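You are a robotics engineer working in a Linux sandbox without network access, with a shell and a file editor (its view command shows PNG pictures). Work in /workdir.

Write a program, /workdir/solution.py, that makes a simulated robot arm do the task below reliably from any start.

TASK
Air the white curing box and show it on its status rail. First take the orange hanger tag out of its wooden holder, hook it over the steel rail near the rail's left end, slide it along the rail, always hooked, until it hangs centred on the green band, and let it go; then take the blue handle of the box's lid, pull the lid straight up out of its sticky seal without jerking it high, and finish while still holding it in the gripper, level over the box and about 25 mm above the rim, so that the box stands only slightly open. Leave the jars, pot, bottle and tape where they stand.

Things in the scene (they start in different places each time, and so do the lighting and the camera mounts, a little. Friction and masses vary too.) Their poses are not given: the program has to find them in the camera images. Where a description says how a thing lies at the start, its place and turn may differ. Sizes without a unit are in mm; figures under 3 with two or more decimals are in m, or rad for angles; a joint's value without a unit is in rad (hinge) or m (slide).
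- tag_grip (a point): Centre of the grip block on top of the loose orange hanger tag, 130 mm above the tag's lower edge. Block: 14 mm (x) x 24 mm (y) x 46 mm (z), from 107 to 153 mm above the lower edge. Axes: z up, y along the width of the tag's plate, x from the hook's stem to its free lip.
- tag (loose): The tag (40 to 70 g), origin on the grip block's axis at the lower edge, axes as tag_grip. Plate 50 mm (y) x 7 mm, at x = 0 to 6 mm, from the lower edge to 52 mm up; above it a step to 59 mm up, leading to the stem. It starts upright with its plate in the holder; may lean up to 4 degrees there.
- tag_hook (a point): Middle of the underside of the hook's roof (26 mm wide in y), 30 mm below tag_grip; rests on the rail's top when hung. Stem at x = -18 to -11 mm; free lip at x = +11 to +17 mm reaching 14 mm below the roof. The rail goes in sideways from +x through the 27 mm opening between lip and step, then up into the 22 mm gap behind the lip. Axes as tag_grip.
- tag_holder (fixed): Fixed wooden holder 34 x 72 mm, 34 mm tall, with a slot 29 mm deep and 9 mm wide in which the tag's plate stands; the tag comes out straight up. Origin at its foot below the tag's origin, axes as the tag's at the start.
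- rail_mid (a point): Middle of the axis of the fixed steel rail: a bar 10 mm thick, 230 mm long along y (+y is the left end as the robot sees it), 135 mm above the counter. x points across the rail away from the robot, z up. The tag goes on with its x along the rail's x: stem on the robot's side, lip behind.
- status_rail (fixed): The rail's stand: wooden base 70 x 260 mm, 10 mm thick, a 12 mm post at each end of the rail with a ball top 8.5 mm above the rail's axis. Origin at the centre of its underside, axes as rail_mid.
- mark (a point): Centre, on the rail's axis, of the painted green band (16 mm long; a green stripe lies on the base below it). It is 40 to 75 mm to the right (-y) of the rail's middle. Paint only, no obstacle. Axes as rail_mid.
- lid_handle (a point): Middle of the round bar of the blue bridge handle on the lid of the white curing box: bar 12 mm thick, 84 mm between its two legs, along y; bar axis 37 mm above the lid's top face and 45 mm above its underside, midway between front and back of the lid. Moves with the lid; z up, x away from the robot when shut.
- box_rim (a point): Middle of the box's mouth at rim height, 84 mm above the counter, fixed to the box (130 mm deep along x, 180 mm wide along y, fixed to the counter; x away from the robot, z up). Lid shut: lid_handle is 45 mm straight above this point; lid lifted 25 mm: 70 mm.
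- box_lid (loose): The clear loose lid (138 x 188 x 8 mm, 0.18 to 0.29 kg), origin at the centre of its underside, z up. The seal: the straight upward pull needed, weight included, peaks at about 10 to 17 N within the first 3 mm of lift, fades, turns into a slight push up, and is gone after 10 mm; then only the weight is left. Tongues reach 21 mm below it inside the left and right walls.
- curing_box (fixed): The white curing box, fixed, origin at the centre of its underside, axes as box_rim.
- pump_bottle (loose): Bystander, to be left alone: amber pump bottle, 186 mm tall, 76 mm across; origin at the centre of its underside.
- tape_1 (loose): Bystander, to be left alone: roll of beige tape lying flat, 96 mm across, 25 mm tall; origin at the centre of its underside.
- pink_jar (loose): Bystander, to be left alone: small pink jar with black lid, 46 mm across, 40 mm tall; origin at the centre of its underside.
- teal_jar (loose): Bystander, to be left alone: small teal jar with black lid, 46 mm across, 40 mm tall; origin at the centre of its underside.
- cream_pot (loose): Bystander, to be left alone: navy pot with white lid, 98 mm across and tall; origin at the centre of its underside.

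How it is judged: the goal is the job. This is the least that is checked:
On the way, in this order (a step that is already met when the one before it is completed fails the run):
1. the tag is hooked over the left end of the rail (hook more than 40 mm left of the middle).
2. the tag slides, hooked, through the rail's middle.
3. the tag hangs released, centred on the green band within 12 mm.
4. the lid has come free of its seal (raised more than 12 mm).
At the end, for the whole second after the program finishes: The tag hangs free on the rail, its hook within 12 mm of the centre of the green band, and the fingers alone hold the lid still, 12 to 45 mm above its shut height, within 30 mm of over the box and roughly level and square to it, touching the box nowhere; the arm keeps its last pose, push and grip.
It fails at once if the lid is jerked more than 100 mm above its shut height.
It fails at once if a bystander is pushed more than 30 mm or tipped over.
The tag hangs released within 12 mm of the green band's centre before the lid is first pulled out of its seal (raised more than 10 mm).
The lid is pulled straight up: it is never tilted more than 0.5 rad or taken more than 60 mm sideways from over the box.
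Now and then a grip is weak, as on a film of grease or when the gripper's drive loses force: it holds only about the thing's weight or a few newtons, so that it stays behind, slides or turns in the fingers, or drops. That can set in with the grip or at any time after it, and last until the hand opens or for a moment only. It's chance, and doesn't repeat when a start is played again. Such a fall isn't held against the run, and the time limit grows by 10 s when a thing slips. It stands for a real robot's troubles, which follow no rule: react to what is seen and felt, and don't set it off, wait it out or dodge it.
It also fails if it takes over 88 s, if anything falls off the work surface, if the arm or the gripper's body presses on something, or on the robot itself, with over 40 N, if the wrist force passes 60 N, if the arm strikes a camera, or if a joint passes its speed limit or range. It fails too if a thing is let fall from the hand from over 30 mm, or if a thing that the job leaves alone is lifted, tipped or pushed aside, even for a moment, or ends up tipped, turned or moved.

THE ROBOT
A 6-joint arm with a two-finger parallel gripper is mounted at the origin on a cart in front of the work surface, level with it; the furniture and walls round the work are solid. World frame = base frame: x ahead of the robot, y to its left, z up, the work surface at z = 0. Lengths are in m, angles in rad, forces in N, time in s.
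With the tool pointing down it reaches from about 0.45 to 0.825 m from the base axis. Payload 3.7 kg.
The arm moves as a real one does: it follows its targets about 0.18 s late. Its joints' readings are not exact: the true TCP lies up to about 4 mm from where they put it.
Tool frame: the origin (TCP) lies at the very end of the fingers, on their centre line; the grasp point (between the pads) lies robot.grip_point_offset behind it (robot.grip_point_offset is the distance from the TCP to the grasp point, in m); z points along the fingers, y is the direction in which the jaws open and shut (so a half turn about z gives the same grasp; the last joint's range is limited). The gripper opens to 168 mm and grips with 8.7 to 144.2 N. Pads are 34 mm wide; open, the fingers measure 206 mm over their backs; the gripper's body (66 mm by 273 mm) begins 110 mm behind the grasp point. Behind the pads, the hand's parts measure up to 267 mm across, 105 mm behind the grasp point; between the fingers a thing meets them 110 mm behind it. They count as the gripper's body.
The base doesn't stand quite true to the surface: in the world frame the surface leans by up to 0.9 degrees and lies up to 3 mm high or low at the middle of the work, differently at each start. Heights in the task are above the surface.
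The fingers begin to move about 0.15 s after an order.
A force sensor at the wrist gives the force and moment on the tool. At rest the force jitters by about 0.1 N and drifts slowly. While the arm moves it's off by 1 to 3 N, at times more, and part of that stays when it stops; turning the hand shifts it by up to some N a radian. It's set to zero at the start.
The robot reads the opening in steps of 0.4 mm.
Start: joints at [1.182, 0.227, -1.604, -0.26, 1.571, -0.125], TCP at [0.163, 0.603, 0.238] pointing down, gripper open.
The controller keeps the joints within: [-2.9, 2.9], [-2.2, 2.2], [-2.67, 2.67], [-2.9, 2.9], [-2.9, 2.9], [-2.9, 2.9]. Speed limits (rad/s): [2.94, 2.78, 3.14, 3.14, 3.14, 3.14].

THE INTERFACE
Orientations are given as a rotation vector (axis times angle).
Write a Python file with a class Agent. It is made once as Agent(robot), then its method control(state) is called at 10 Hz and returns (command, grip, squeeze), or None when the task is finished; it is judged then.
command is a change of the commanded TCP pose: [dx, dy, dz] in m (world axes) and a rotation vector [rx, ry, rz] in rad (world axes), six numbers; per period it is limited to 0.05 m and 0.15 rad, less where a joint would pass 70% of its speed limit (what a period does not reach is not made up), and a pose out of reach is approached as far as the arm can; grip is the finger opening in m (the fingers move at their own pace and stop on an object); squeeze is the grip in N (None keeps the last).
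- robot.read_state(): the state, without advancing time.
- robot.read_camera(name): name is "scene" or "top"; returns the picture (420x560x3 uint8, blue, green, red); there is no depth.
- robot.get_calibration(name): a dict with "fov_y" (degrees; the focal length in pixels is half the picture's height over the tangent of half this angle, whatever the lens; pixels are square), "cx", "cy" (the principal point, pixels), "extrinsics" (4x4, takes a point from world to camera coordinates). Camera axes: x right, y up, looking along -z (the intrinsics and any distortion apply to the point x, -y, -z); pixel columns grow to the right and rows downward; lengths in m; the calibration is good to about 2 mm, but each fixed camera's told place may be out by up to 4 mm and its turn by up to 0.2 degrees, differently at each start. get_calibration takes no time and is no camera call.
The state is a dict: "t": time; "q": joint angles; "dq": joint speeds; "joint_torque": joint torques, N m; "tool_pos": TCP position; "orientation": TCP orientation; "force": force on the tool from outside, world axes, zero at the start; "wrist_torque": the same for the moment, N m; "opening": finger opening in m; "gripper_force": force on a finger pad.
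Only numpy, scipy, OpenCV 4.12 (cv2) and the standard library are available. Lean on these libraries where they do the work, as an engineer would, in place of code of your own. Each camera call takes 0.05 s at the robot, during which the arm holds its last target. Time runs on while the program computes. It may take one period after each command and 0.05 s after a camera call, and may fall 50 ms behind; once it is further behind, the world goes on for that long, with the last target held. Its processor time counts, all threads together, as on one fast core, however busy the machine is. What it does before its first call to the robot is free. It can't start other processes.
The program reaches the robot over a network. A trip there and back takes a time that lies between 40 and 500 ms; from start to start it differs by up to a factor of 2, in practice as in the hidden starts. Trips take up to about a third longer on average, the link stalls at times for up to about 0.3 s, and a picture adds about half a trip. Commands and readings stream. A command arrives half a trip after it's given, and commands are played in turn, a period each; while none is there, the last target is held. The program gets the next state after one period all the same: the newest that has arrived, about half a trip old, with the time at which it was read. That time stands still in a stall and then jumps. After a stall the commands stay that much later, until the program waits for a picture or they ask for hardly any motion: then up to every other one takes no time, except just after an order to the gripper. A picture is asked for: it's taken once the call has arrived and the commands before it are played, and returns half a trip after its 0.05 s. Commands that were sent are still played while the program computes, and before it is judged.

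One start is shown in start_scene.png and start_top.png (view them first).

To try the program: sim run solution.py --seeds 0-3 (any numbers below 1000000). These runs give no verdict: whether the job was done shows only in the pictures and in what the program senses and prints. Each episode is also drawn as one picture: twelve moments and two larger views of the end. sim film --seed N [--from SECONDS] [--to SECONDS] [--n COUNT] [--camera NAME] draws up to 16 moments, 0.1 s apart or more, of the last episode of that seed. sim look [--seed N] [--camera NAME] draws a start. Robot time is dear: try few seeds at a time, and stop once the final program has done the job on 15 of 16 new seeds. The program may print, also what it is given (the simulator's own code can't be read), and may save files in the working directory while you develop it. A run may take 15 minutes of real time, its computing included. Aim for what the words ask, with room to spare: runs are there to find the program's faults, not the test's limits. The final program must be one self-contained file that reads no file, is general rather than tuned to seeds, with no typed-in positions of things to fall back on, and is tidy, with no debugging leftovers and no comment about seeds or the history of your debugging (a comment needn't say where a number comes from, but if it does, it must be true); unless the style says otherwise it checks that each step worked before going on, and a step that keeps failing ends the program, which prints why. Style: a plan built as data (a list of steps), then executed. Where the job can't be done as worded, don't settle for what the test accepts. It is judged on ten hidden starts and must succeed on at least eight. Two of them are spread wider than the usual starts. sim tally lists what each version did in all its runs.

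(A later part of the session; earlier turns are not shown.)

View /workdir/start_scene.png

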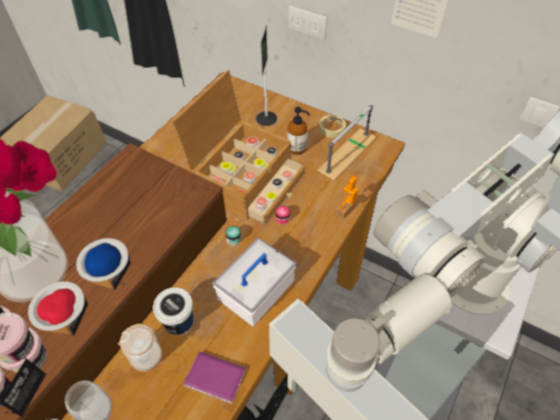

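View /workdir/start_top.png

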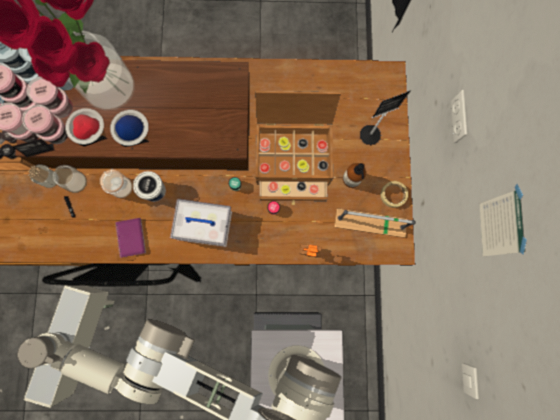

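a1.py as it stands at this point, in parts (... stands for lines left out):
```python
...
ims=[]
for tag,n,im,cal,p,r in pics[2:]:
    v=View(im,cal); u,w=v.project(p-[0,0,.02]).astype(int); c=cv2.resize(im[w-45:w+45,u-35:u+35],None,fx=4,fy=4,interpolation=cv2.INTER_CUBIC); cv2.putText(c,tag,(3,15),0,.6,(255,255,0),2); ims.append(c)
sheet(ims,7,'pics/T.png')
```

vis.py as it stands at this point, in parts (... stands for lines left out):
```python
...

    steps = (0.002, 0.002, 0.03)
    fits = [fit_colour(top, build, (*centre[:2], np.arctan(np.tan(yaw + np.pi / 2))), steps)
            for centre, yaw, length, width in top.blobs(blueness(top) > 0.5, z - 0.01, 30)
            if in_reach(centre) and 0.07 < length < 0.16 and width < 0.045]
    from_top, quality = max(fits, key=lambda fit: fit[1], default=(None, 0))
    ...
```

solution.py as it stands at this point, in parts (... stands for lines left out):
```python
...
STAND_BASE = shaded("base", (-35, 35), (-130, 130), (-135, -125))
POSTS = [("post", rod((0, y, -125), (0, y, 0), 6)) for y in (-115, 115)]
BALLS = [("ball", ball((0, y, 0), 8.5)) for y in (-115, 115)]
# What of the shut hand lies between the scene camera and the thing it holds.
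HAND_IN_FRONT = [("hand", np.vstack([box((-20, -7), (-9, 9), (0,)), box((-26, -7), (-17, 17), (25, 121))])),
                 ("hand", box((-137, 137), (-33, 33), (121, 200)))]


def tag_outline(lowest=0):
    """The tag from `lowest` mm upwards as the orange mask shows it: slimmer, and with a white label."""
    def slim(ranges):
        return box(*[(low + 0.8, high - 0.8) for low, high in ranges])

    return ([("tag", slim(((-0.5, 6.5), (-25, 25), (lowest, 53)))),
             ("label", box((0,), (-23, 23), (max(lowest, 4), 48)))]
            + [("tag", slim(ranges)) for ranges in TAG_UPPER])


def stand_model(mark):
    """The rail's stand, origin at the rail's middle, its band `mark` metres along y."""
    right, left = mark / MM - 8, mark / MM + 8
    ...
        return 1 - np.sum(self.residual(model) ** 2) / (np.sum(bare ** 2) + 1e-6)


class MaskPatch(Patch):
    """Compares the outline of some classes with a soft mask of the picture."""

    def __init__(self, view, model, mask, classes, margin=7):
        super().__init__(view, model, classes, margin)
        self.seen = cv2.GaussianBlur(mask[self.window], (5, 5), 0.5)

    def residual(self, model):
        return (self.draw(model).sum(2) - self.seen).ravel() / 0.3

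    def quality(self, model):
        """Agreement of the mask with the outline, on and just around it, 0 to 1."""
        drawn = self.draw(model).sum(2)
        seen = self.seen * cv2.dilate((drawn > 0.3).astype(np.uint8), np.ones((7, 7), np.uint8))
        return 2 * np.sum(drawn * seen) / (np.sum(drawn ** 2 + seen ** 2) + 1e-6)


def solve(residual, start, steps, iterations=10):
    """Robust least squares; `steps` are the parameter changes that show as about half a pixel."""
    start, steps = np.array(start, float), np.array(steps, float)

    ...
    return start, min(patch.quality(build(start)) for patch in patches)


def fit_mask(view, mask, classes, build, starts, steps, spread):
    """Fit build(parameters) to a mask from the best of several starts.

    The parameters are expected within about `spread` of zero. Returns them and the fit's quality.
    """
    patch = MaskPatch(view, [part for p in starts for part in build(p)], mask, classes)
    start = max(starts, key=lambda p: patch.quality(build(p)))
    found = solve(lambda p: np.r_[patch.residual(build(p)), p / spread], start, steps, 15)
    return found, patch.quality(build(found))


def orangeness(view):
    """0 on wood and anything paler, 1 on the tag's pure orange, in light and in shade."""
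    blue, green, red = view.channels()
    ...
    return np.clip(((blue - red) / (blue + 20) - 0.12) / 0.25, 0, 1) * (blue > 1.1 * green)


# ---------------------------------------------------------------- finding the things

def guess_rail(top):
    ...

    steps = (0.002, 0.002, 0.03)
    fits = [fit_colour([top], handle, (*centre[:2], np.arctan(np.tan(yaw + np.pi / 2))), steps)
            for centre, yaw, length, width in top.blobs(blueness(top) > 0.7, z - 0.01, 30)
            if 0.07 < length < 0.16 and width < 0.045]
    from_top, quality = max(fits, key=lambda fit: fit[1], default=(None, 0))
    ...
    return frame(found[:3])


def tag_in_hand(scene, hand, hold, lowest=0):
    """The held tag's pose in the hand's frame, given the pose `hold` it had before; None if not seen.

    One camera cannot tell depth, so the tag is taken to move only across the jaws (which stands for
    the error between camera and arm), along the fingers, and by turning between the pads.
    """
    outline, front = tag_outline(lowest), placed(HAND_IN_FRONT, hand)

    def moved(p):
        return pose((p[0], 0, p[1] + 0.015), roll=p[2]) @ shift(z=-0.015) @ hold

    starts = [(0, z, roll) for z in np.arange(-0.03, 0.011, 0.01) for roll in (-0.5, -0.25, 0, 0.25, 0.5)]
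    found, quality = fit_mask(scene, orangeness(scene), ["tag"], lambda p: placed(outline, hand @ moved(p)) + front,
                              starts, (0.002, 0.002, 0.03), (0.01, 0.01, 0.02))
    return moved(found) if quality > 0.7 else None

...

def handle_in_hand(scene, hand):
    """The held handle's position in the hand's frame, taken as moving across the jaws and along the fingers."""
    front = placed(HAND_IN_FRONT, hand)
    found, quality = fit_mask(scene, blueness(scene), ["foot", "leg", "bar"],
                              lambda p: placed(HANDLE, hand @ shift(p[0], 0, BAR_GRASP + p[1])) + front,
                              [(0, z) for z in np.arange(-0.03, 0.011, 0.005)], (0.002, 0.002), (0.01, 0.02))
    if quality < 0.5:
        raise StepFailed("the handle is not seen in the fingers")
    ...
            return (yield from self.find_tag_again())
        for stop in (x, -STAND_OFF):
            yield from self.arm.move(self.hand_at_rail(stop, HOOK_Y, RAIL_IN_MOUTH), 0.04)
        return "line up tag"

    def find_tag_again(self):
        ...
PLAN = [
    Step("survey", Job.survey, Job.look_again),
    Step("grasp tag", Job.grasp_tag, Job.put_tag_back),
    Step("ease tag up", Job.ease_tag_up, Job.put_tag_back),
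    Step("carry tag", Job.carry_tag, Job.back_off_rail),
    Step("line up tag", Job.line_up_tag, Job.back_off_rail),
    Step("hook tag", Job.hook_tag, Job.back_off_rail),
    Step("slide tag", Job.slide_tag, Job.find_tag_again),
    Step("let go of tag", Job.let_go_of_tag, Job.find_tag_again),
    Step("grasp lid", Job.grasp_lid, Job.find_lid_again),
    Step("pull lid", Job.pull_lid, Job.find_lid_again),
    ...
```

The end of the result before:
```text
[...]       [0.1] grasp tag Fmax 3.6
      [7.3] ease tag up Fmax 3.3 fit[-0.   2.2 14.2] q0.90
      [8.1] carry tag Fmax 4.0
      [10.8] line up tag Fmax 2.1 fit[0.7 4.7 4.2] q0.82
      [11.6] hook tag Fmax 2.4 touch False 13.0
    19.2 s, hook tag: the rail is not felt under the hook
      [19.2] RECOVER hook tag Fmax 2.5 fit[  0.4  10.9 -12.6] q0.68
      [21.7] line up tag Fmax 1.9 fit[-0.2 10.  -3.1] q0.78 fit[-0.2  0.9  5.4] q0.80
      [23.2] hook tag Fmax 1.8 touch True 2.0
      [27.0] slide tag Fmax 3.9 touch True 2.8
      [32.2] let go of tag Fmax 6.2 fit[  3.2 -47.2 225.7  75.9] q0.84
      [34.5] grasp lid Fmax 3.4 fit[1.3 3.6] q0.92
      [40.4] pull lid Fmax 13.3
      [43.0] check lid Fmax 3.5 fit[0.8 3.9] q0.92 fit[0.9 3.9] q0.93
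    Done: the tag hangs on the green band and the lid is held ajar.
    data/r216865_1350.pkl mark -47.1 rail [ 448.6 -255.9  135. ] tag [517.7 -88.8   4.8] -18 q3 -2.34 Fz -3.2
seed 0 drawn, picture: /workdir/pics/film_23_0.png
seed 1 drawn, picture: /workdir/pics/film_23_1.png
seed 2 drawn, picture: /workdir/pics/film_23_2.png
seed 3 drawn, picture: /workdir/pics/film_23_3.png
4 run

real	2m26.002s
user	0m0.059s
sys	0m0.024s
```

```bash
cd /workdir; cat > a2.py <<'E'
from solution import *
import pickle,sys
def sheet(ims,cols,fn):
    h=max(i.shape[0] for i in ims);w=max(i.shape[1] for i in ims)
    o=np.zeros((h*((len(ims)+cols-1)//cols),w*cols,3),'u1')
    for k,i in enumerate(ims): o[k//cols*h:k//cols*h+i.shape[0],k%cols*w:k%cols*w+i.shape[1]]=i
    cv2.imwrite(fn,o)
def tile(v,model,classes,label,k=5):
    P=Patch(v,model,classes,6)
    m=(orangeness(v) if 'tag' in classes else blueness(v))[P.window]; d=P.draw(model).sum(2)
    c=(np.dstack([d,m,d])*255).astype('u1')
    im=np.hstack([cv2.resize(x,None,fx=k,fy=k,interpolation=cv2.INTER_CUBIC) for x in(v.image[P.window],c)])
    cv2.putText(im,label,(2,12),0,.45,(255,255,0),1); return im
if __name__=='__main__':
  ims=[]
  for f in sys.argv[1:]:
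    LOG,PICS,info=pickle.load(open(f,'rb'))
    for p in PICS:
        for model,classes,q in p['fits']:
            if q>.1: ims.append(tile(View(p['im'],p['cal'],p['fix']),model,classes,p['step']))
  sheet(ims,5,'pics/T.png')
E
python3 a2.py data/r216852_1339.pkl data/r216895_1341.pkl data/r216865_1350.pkl
```

View /workdir/pics/T.png

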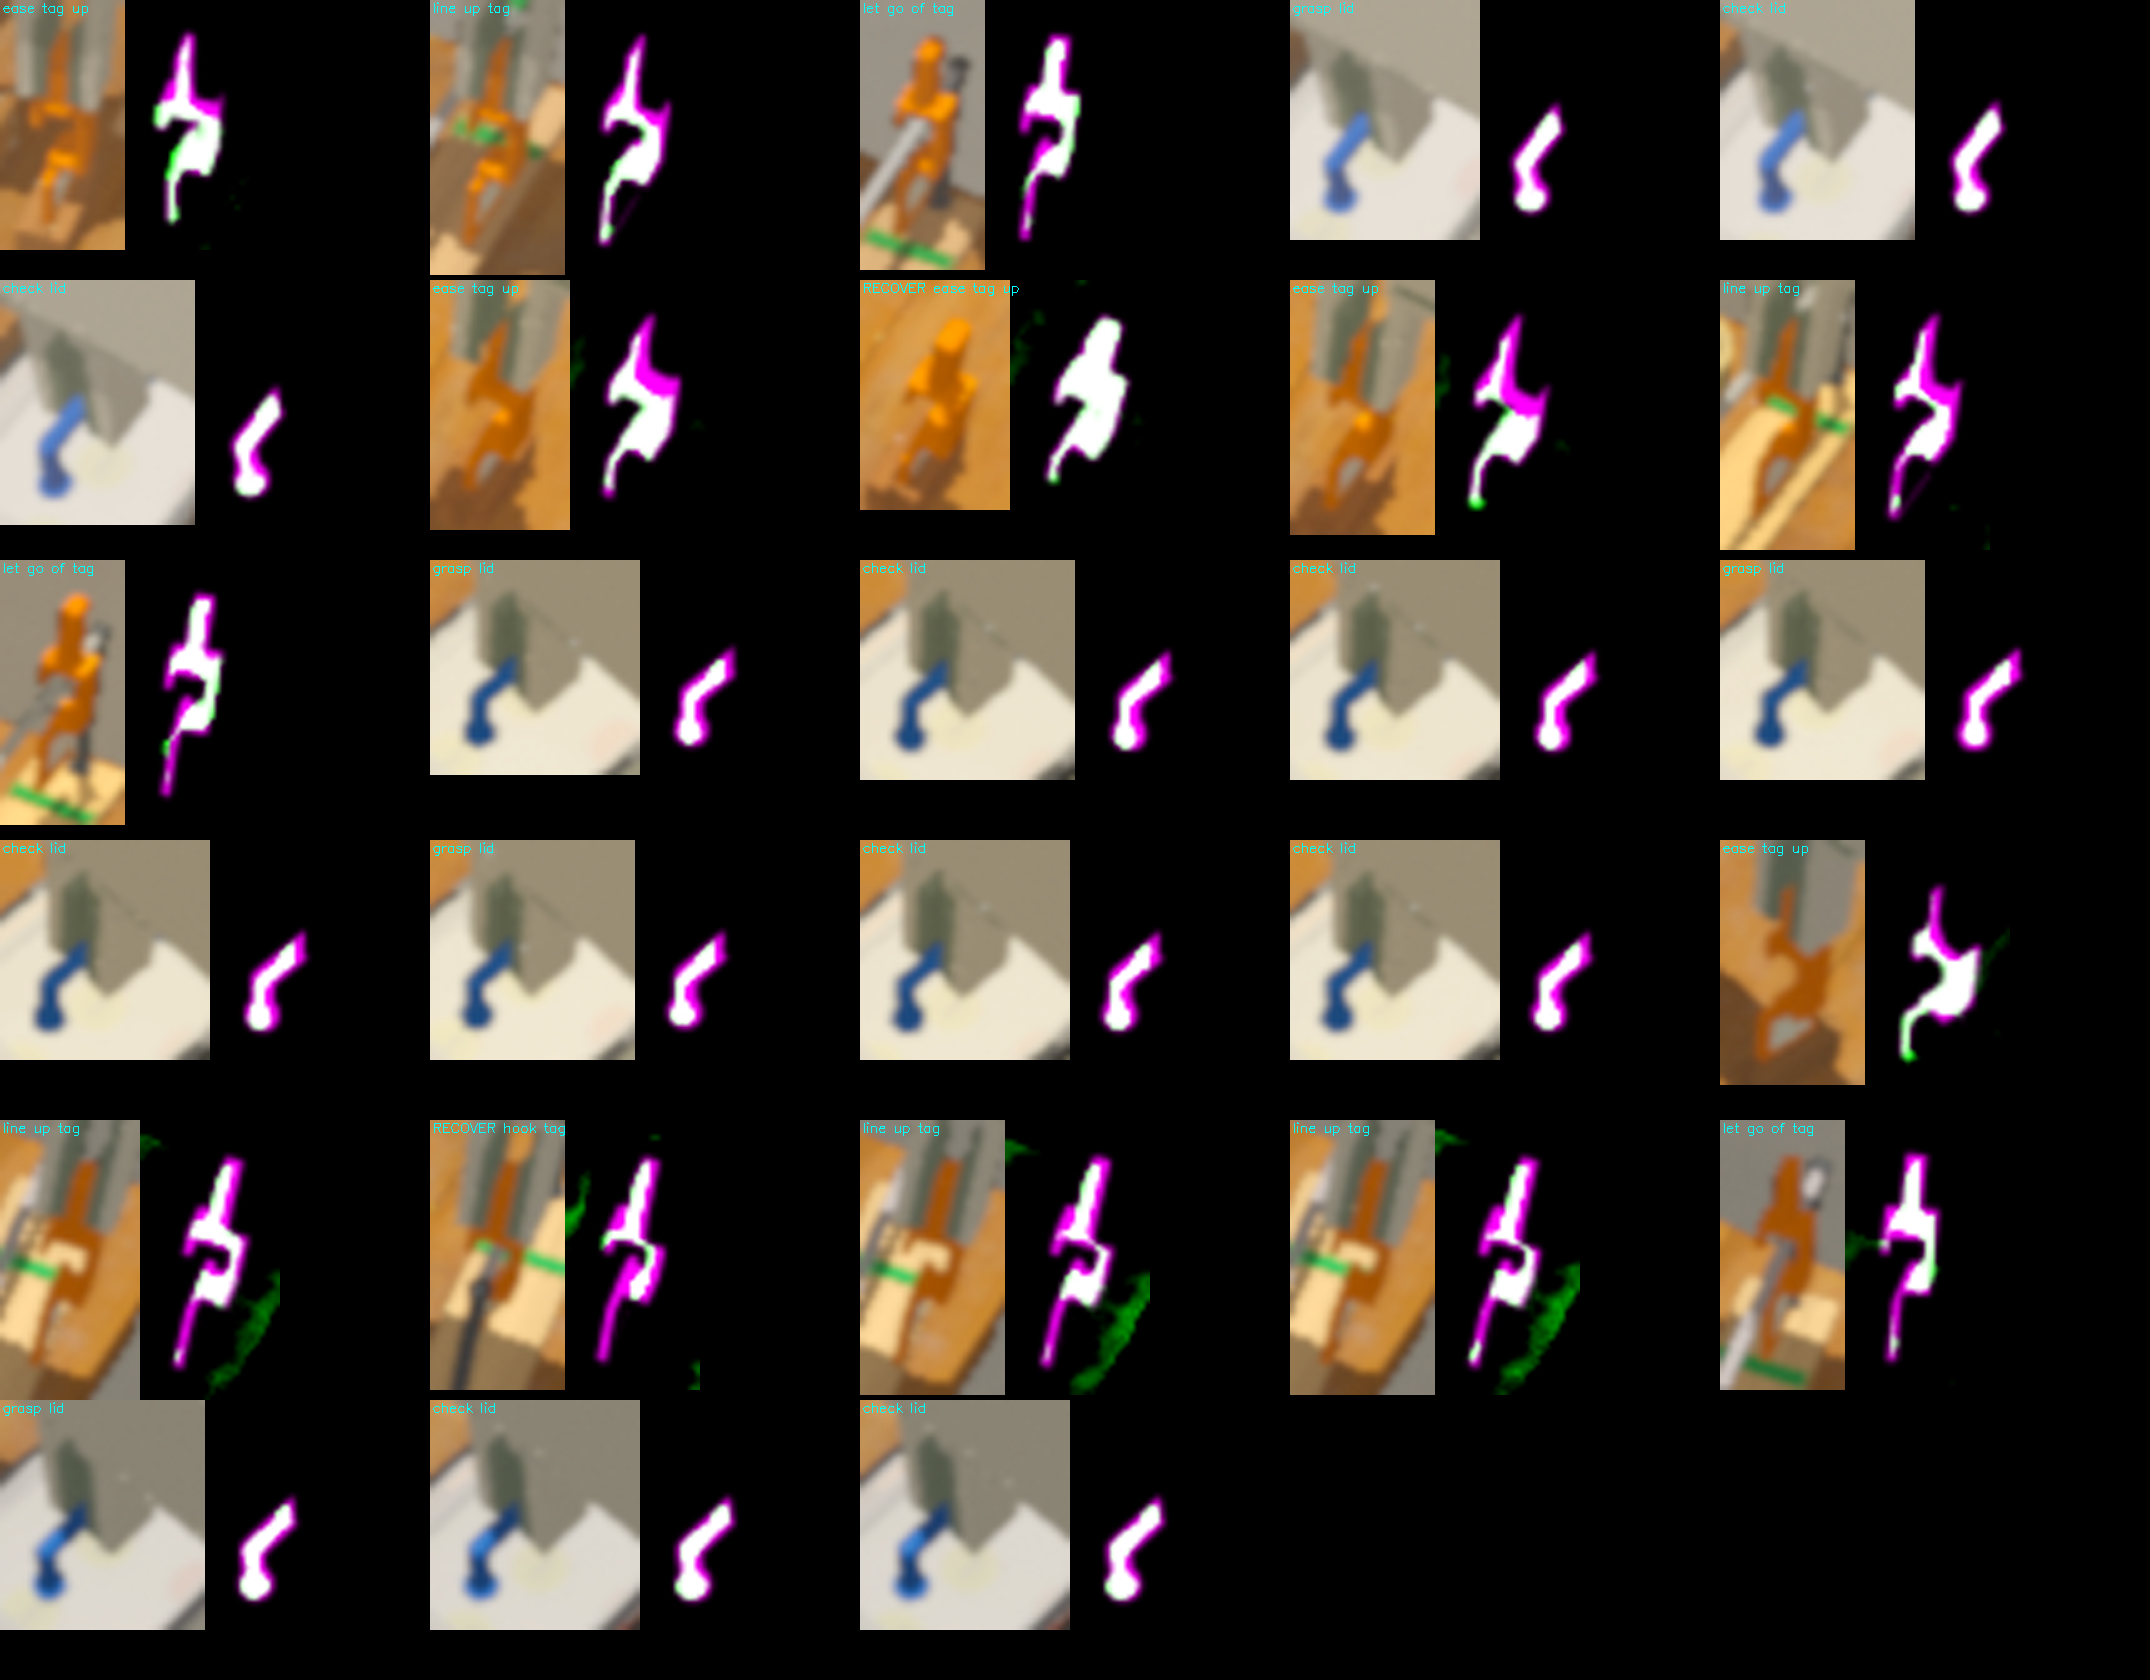

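```bash
cd /workdir; python3 - <<'E'
s=open('solution.py').read()
def rep(a,b):
    global s
    assert s.count(a)==1,(s.count(a),a)
    s=s.replace(a,b)
def between(a,b,new):
    global s
    i=s.index(a);j=s.index(b,i); s=s[:i]+new+s[j:]
between('# What of the shut hand','def tag_outline','''# What of the shut hand may lie between the scene camera and the thing it holds, with room to spare.
HAND_IN_FRONT = [("hand", box((-29, -5), (-19, 19), (-3, 121))), ("hand", box((-137, 137), (-36, 36), (118, 200)))]


''')
between('def tag_outline','def stand_model','''def tag_outline(lowest=0):
    """The tag from `lowest` mm upwards, with the white label on the plate's stem side."""
    return ([("tag", box((0, 6), (-25, 25), (lowest, 52))),
             ("label", box((-0.5,), (-21, 21), (max(lowest, 6), 46)))]
            + [("tag", box(*ranges)) for ranges in TAG_UPPER])


''')
between('class MaskPatch','def solve','''class MaskPatch(Patch):
    """Compares the outline of some classes with a soft mask, except where other things are in front."""

    def __init__(self, view, model, mask, classes, in_front=()):
        super().__init__(view, model, classes, 7)
        self.open = 1 - self.draw([(classes[0], points) for _, points in in_front]).sum(2)
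        self.seen = mask[self.window] * self.open

    def residual(self, model):
        return (self.draw(model).sum(2) * self.open - self.seen).ravel() / 0.3

    def quality(self, model):
        """Agreement of the mask with the outline, on and just around it, 0 to 1."""
        drawn = self.draw(model).sum(2) * self.open
        seen = self.seen * cv2.dilate((drawn > 0.3).astype(np.uint8), np.ones((7, 7), np.uint8))
        return 2 * np.sum(drawn * seen) / (np.sum(drawn ** 2 + seen ** 2) + 1e-6)


''')
rep("def fit_mask(view, mask, classes, build, starts, steps, spread):","def fit_mask(view, mask, classes, build, starts, steps, spread, in_front=()):")
rep("for part in build(p)], mask, classes)","for part in build(p)], mask, classes, in_front)")
between('def orangeness','# ---------------------------------------------------------------- finding','''def coverage(core, channel):
    """Share of each pixel covered by a thing that is dark in this channel, given pixels surely on it."""
    if not core.any():
        return np.zeros_like(channel)
    near = cv2.dilate(core.astype(np.uint8), np.ones((3, 3), np.uint8))
    wide = np.ones((5, 5), np.uint8)
    thing = cv2.erode(np.where(core, channel, 255).astype(np.float32), wide)
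    behind = cv2.dilate(channel, wide)
    share = np.clip((behind - channel) / np.maximum(behind - thing, 10), 0, 1)
    return np.where(cv2.erode(core.astype(np.uint8), np.ones((3, 3), np.uint8)), 1, share * near).astype(np.float32)


def orangeness(view):
    """Soft mask of the tag: its orange holds less blue than the wood's, in light and in shade."""
    blue, green, red = view.channels()
    purity = 1 - blue / red
    warm = (green > 0.35 * red) & (green < 0.88 * red) & (red > 70)
    wood = np.median(purity[warm & (purity > 0.55)])
    tag = np.sort(purity[warm])[-60]
    return coverage(warm & (purity > wood + 0.55 * (tag - wood)), blue)


def blueness(view):
    """Soft mask of the handle."""
    blue, green, red = view.channels()
    return coverage((blue - red > 0.27 * (blue + 20)) & (blue > 1.1 * green), red)


''')
rep('''    outline, front = tag_outline(lowest), placed(HAND_IN_FRONT, hand)
''','''    outline = tag_outline(lowest)
''')
rep("def tag_in_hand(scene, hand, hold, lowest=0):","def tag_in_hand(scene, hand, hold, lowest=0, in_front=()):")
rep('''hand @ moved(p)) + front,
                              starts, (0.002, 0.002, 0.03), (0.01, 0.01, 0.02))''','''hand @ moved(p)), starts,
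                              (0.002, 0.002, 0.03), (0.01, 0.01, 0.02), [*placed(HAND_IN_FRONT, hand), *in_front])''')
rep('''    front = placed(HAND_IN_FRONT, hand)
''','')
rep('''BAR_GRASP + p[1])) + front,
                              [(0, z) for z in np.arange(-0.03, 0.011, 0.005)], (0.002, 0.002), (0.01, 0.02))''','''BAR_GRASP + p[1])),
                              [(0, z) for z in np.arange(-0.03, 0.011, 0.005)], (0.002, 0.002), (0.01, 0.02),
                              placed(HAND_IN_FRONT, hand))''')
rep("blueness(top) > 0.7","blueness(top) > 0.5")
open('solution.py','w').write(s)
E
cat > a3.py <<'E'
from a2 import *
import solution as S,glob
np.set_printoptions(precision=1,suppress=True,linewidth=200)
ims=[];_fm=S.fit_mask
def fm(view,mask,classes,build,*a):
    p,q=_fm(view,mask,classes,build,*a); print(cur,p*1e3,'%.2f'%q,end=' | '); ims.append(tile(view,build(p),classes,cur)); return p,q
S.fit_mask=fm
for f in sys.argv[1:]:
    LOG,PICS,info=pickle.load(open(f,'rb'))
    for p in PICS:
        v=View(p['im'],p['cal'],p['fix']); cur=p['step'][:9]; H=shift(z=-TAG_GRASP)
        if not p['fits']: continue
        if p['step']=='ease tag up': tag_in_hand(v,p['hand'],H,13)
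        elif p['step']=='line up tag': tag_in_hand(v,p['hand'],H)
        elif p['step']=='RECOVER hook tag' and len(p['fits'][0][0])==7: tag_in_hand(v,p['hand'],H,0,placed(rail_in_front(HOOK_Y),info['rail']))
        elif p['step']=='let go of tag': tag_on_rail(v,info['rail'])
        elif 'lid' in p['step']: handle_in_hand(v,p['hand'])
    print('\n')
sheet(ims[:40],5,'pics/T.png')
E
python3 a3.py data/r*.pkl
```

View /workdir/pics/T.png

```text
ease tag  [  1.    1.5 -12. ] 0.95 | line up t [  3.4   2.1 -26.6] 0.94 | let go of [  0.3 -59.5 239.9 -31.8] 0.91 | grasp lid [0.8 3.7] 0.94 | check lid [0.7 3.7] 0.94 | check lid [1.  3.1] 0.94 | 

ease tag  [-1.4  3.  23.1] 0.94 | line up t [-2.   6.6 31.4] 0.95 | let go of [  0.4 -61.1 188.2  -5.1] 0.91 | grasp lid [0.7 2.7] 0.97 | check lid [0.7 3.3] 0.97 | check lid [0.8 3. ] 0.97 | 

ease tag  [-1.6  4.9 27.4] 0.94 | line up t [ 1.4  6.  15.8] 0.86 | line up t [  -0.1   12.4 -215.6] 0.78 | line up t [ 0.9 15.9  1.6] 0.85 | let go of [  3.3 -48.4 199.4  75.1] 0.90 | grasp lid [1.5 3.4] 0.94 | check lid [0.9 4.3] 0.95 | check lid [0.9 4.2] 0.95 | 

ease tag  [ -0.1 -11.9   6.5] 0.96 | ease tag  [-0.6  5.4 22.2] 0.94 | line up t [  0.7   1.7 -12.6] 0.91 | let go of [  1.  -66.3 170.5  -5.6] 0.91 | grasp lid [-2.   5.5] 0.93 | check lid [-1.5  5.2] 0.94 | check lid [-1.5  5. ] 0.94 | grasp lid [0. 0.] 0.93 | check lid [-1.5  4.2] 0.94 | grasp lid [-2.9  6.4] 0.94 | check lid [-3.   5.7] 0.94 | check lid [-2.3  5.6] 0.94 |
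```

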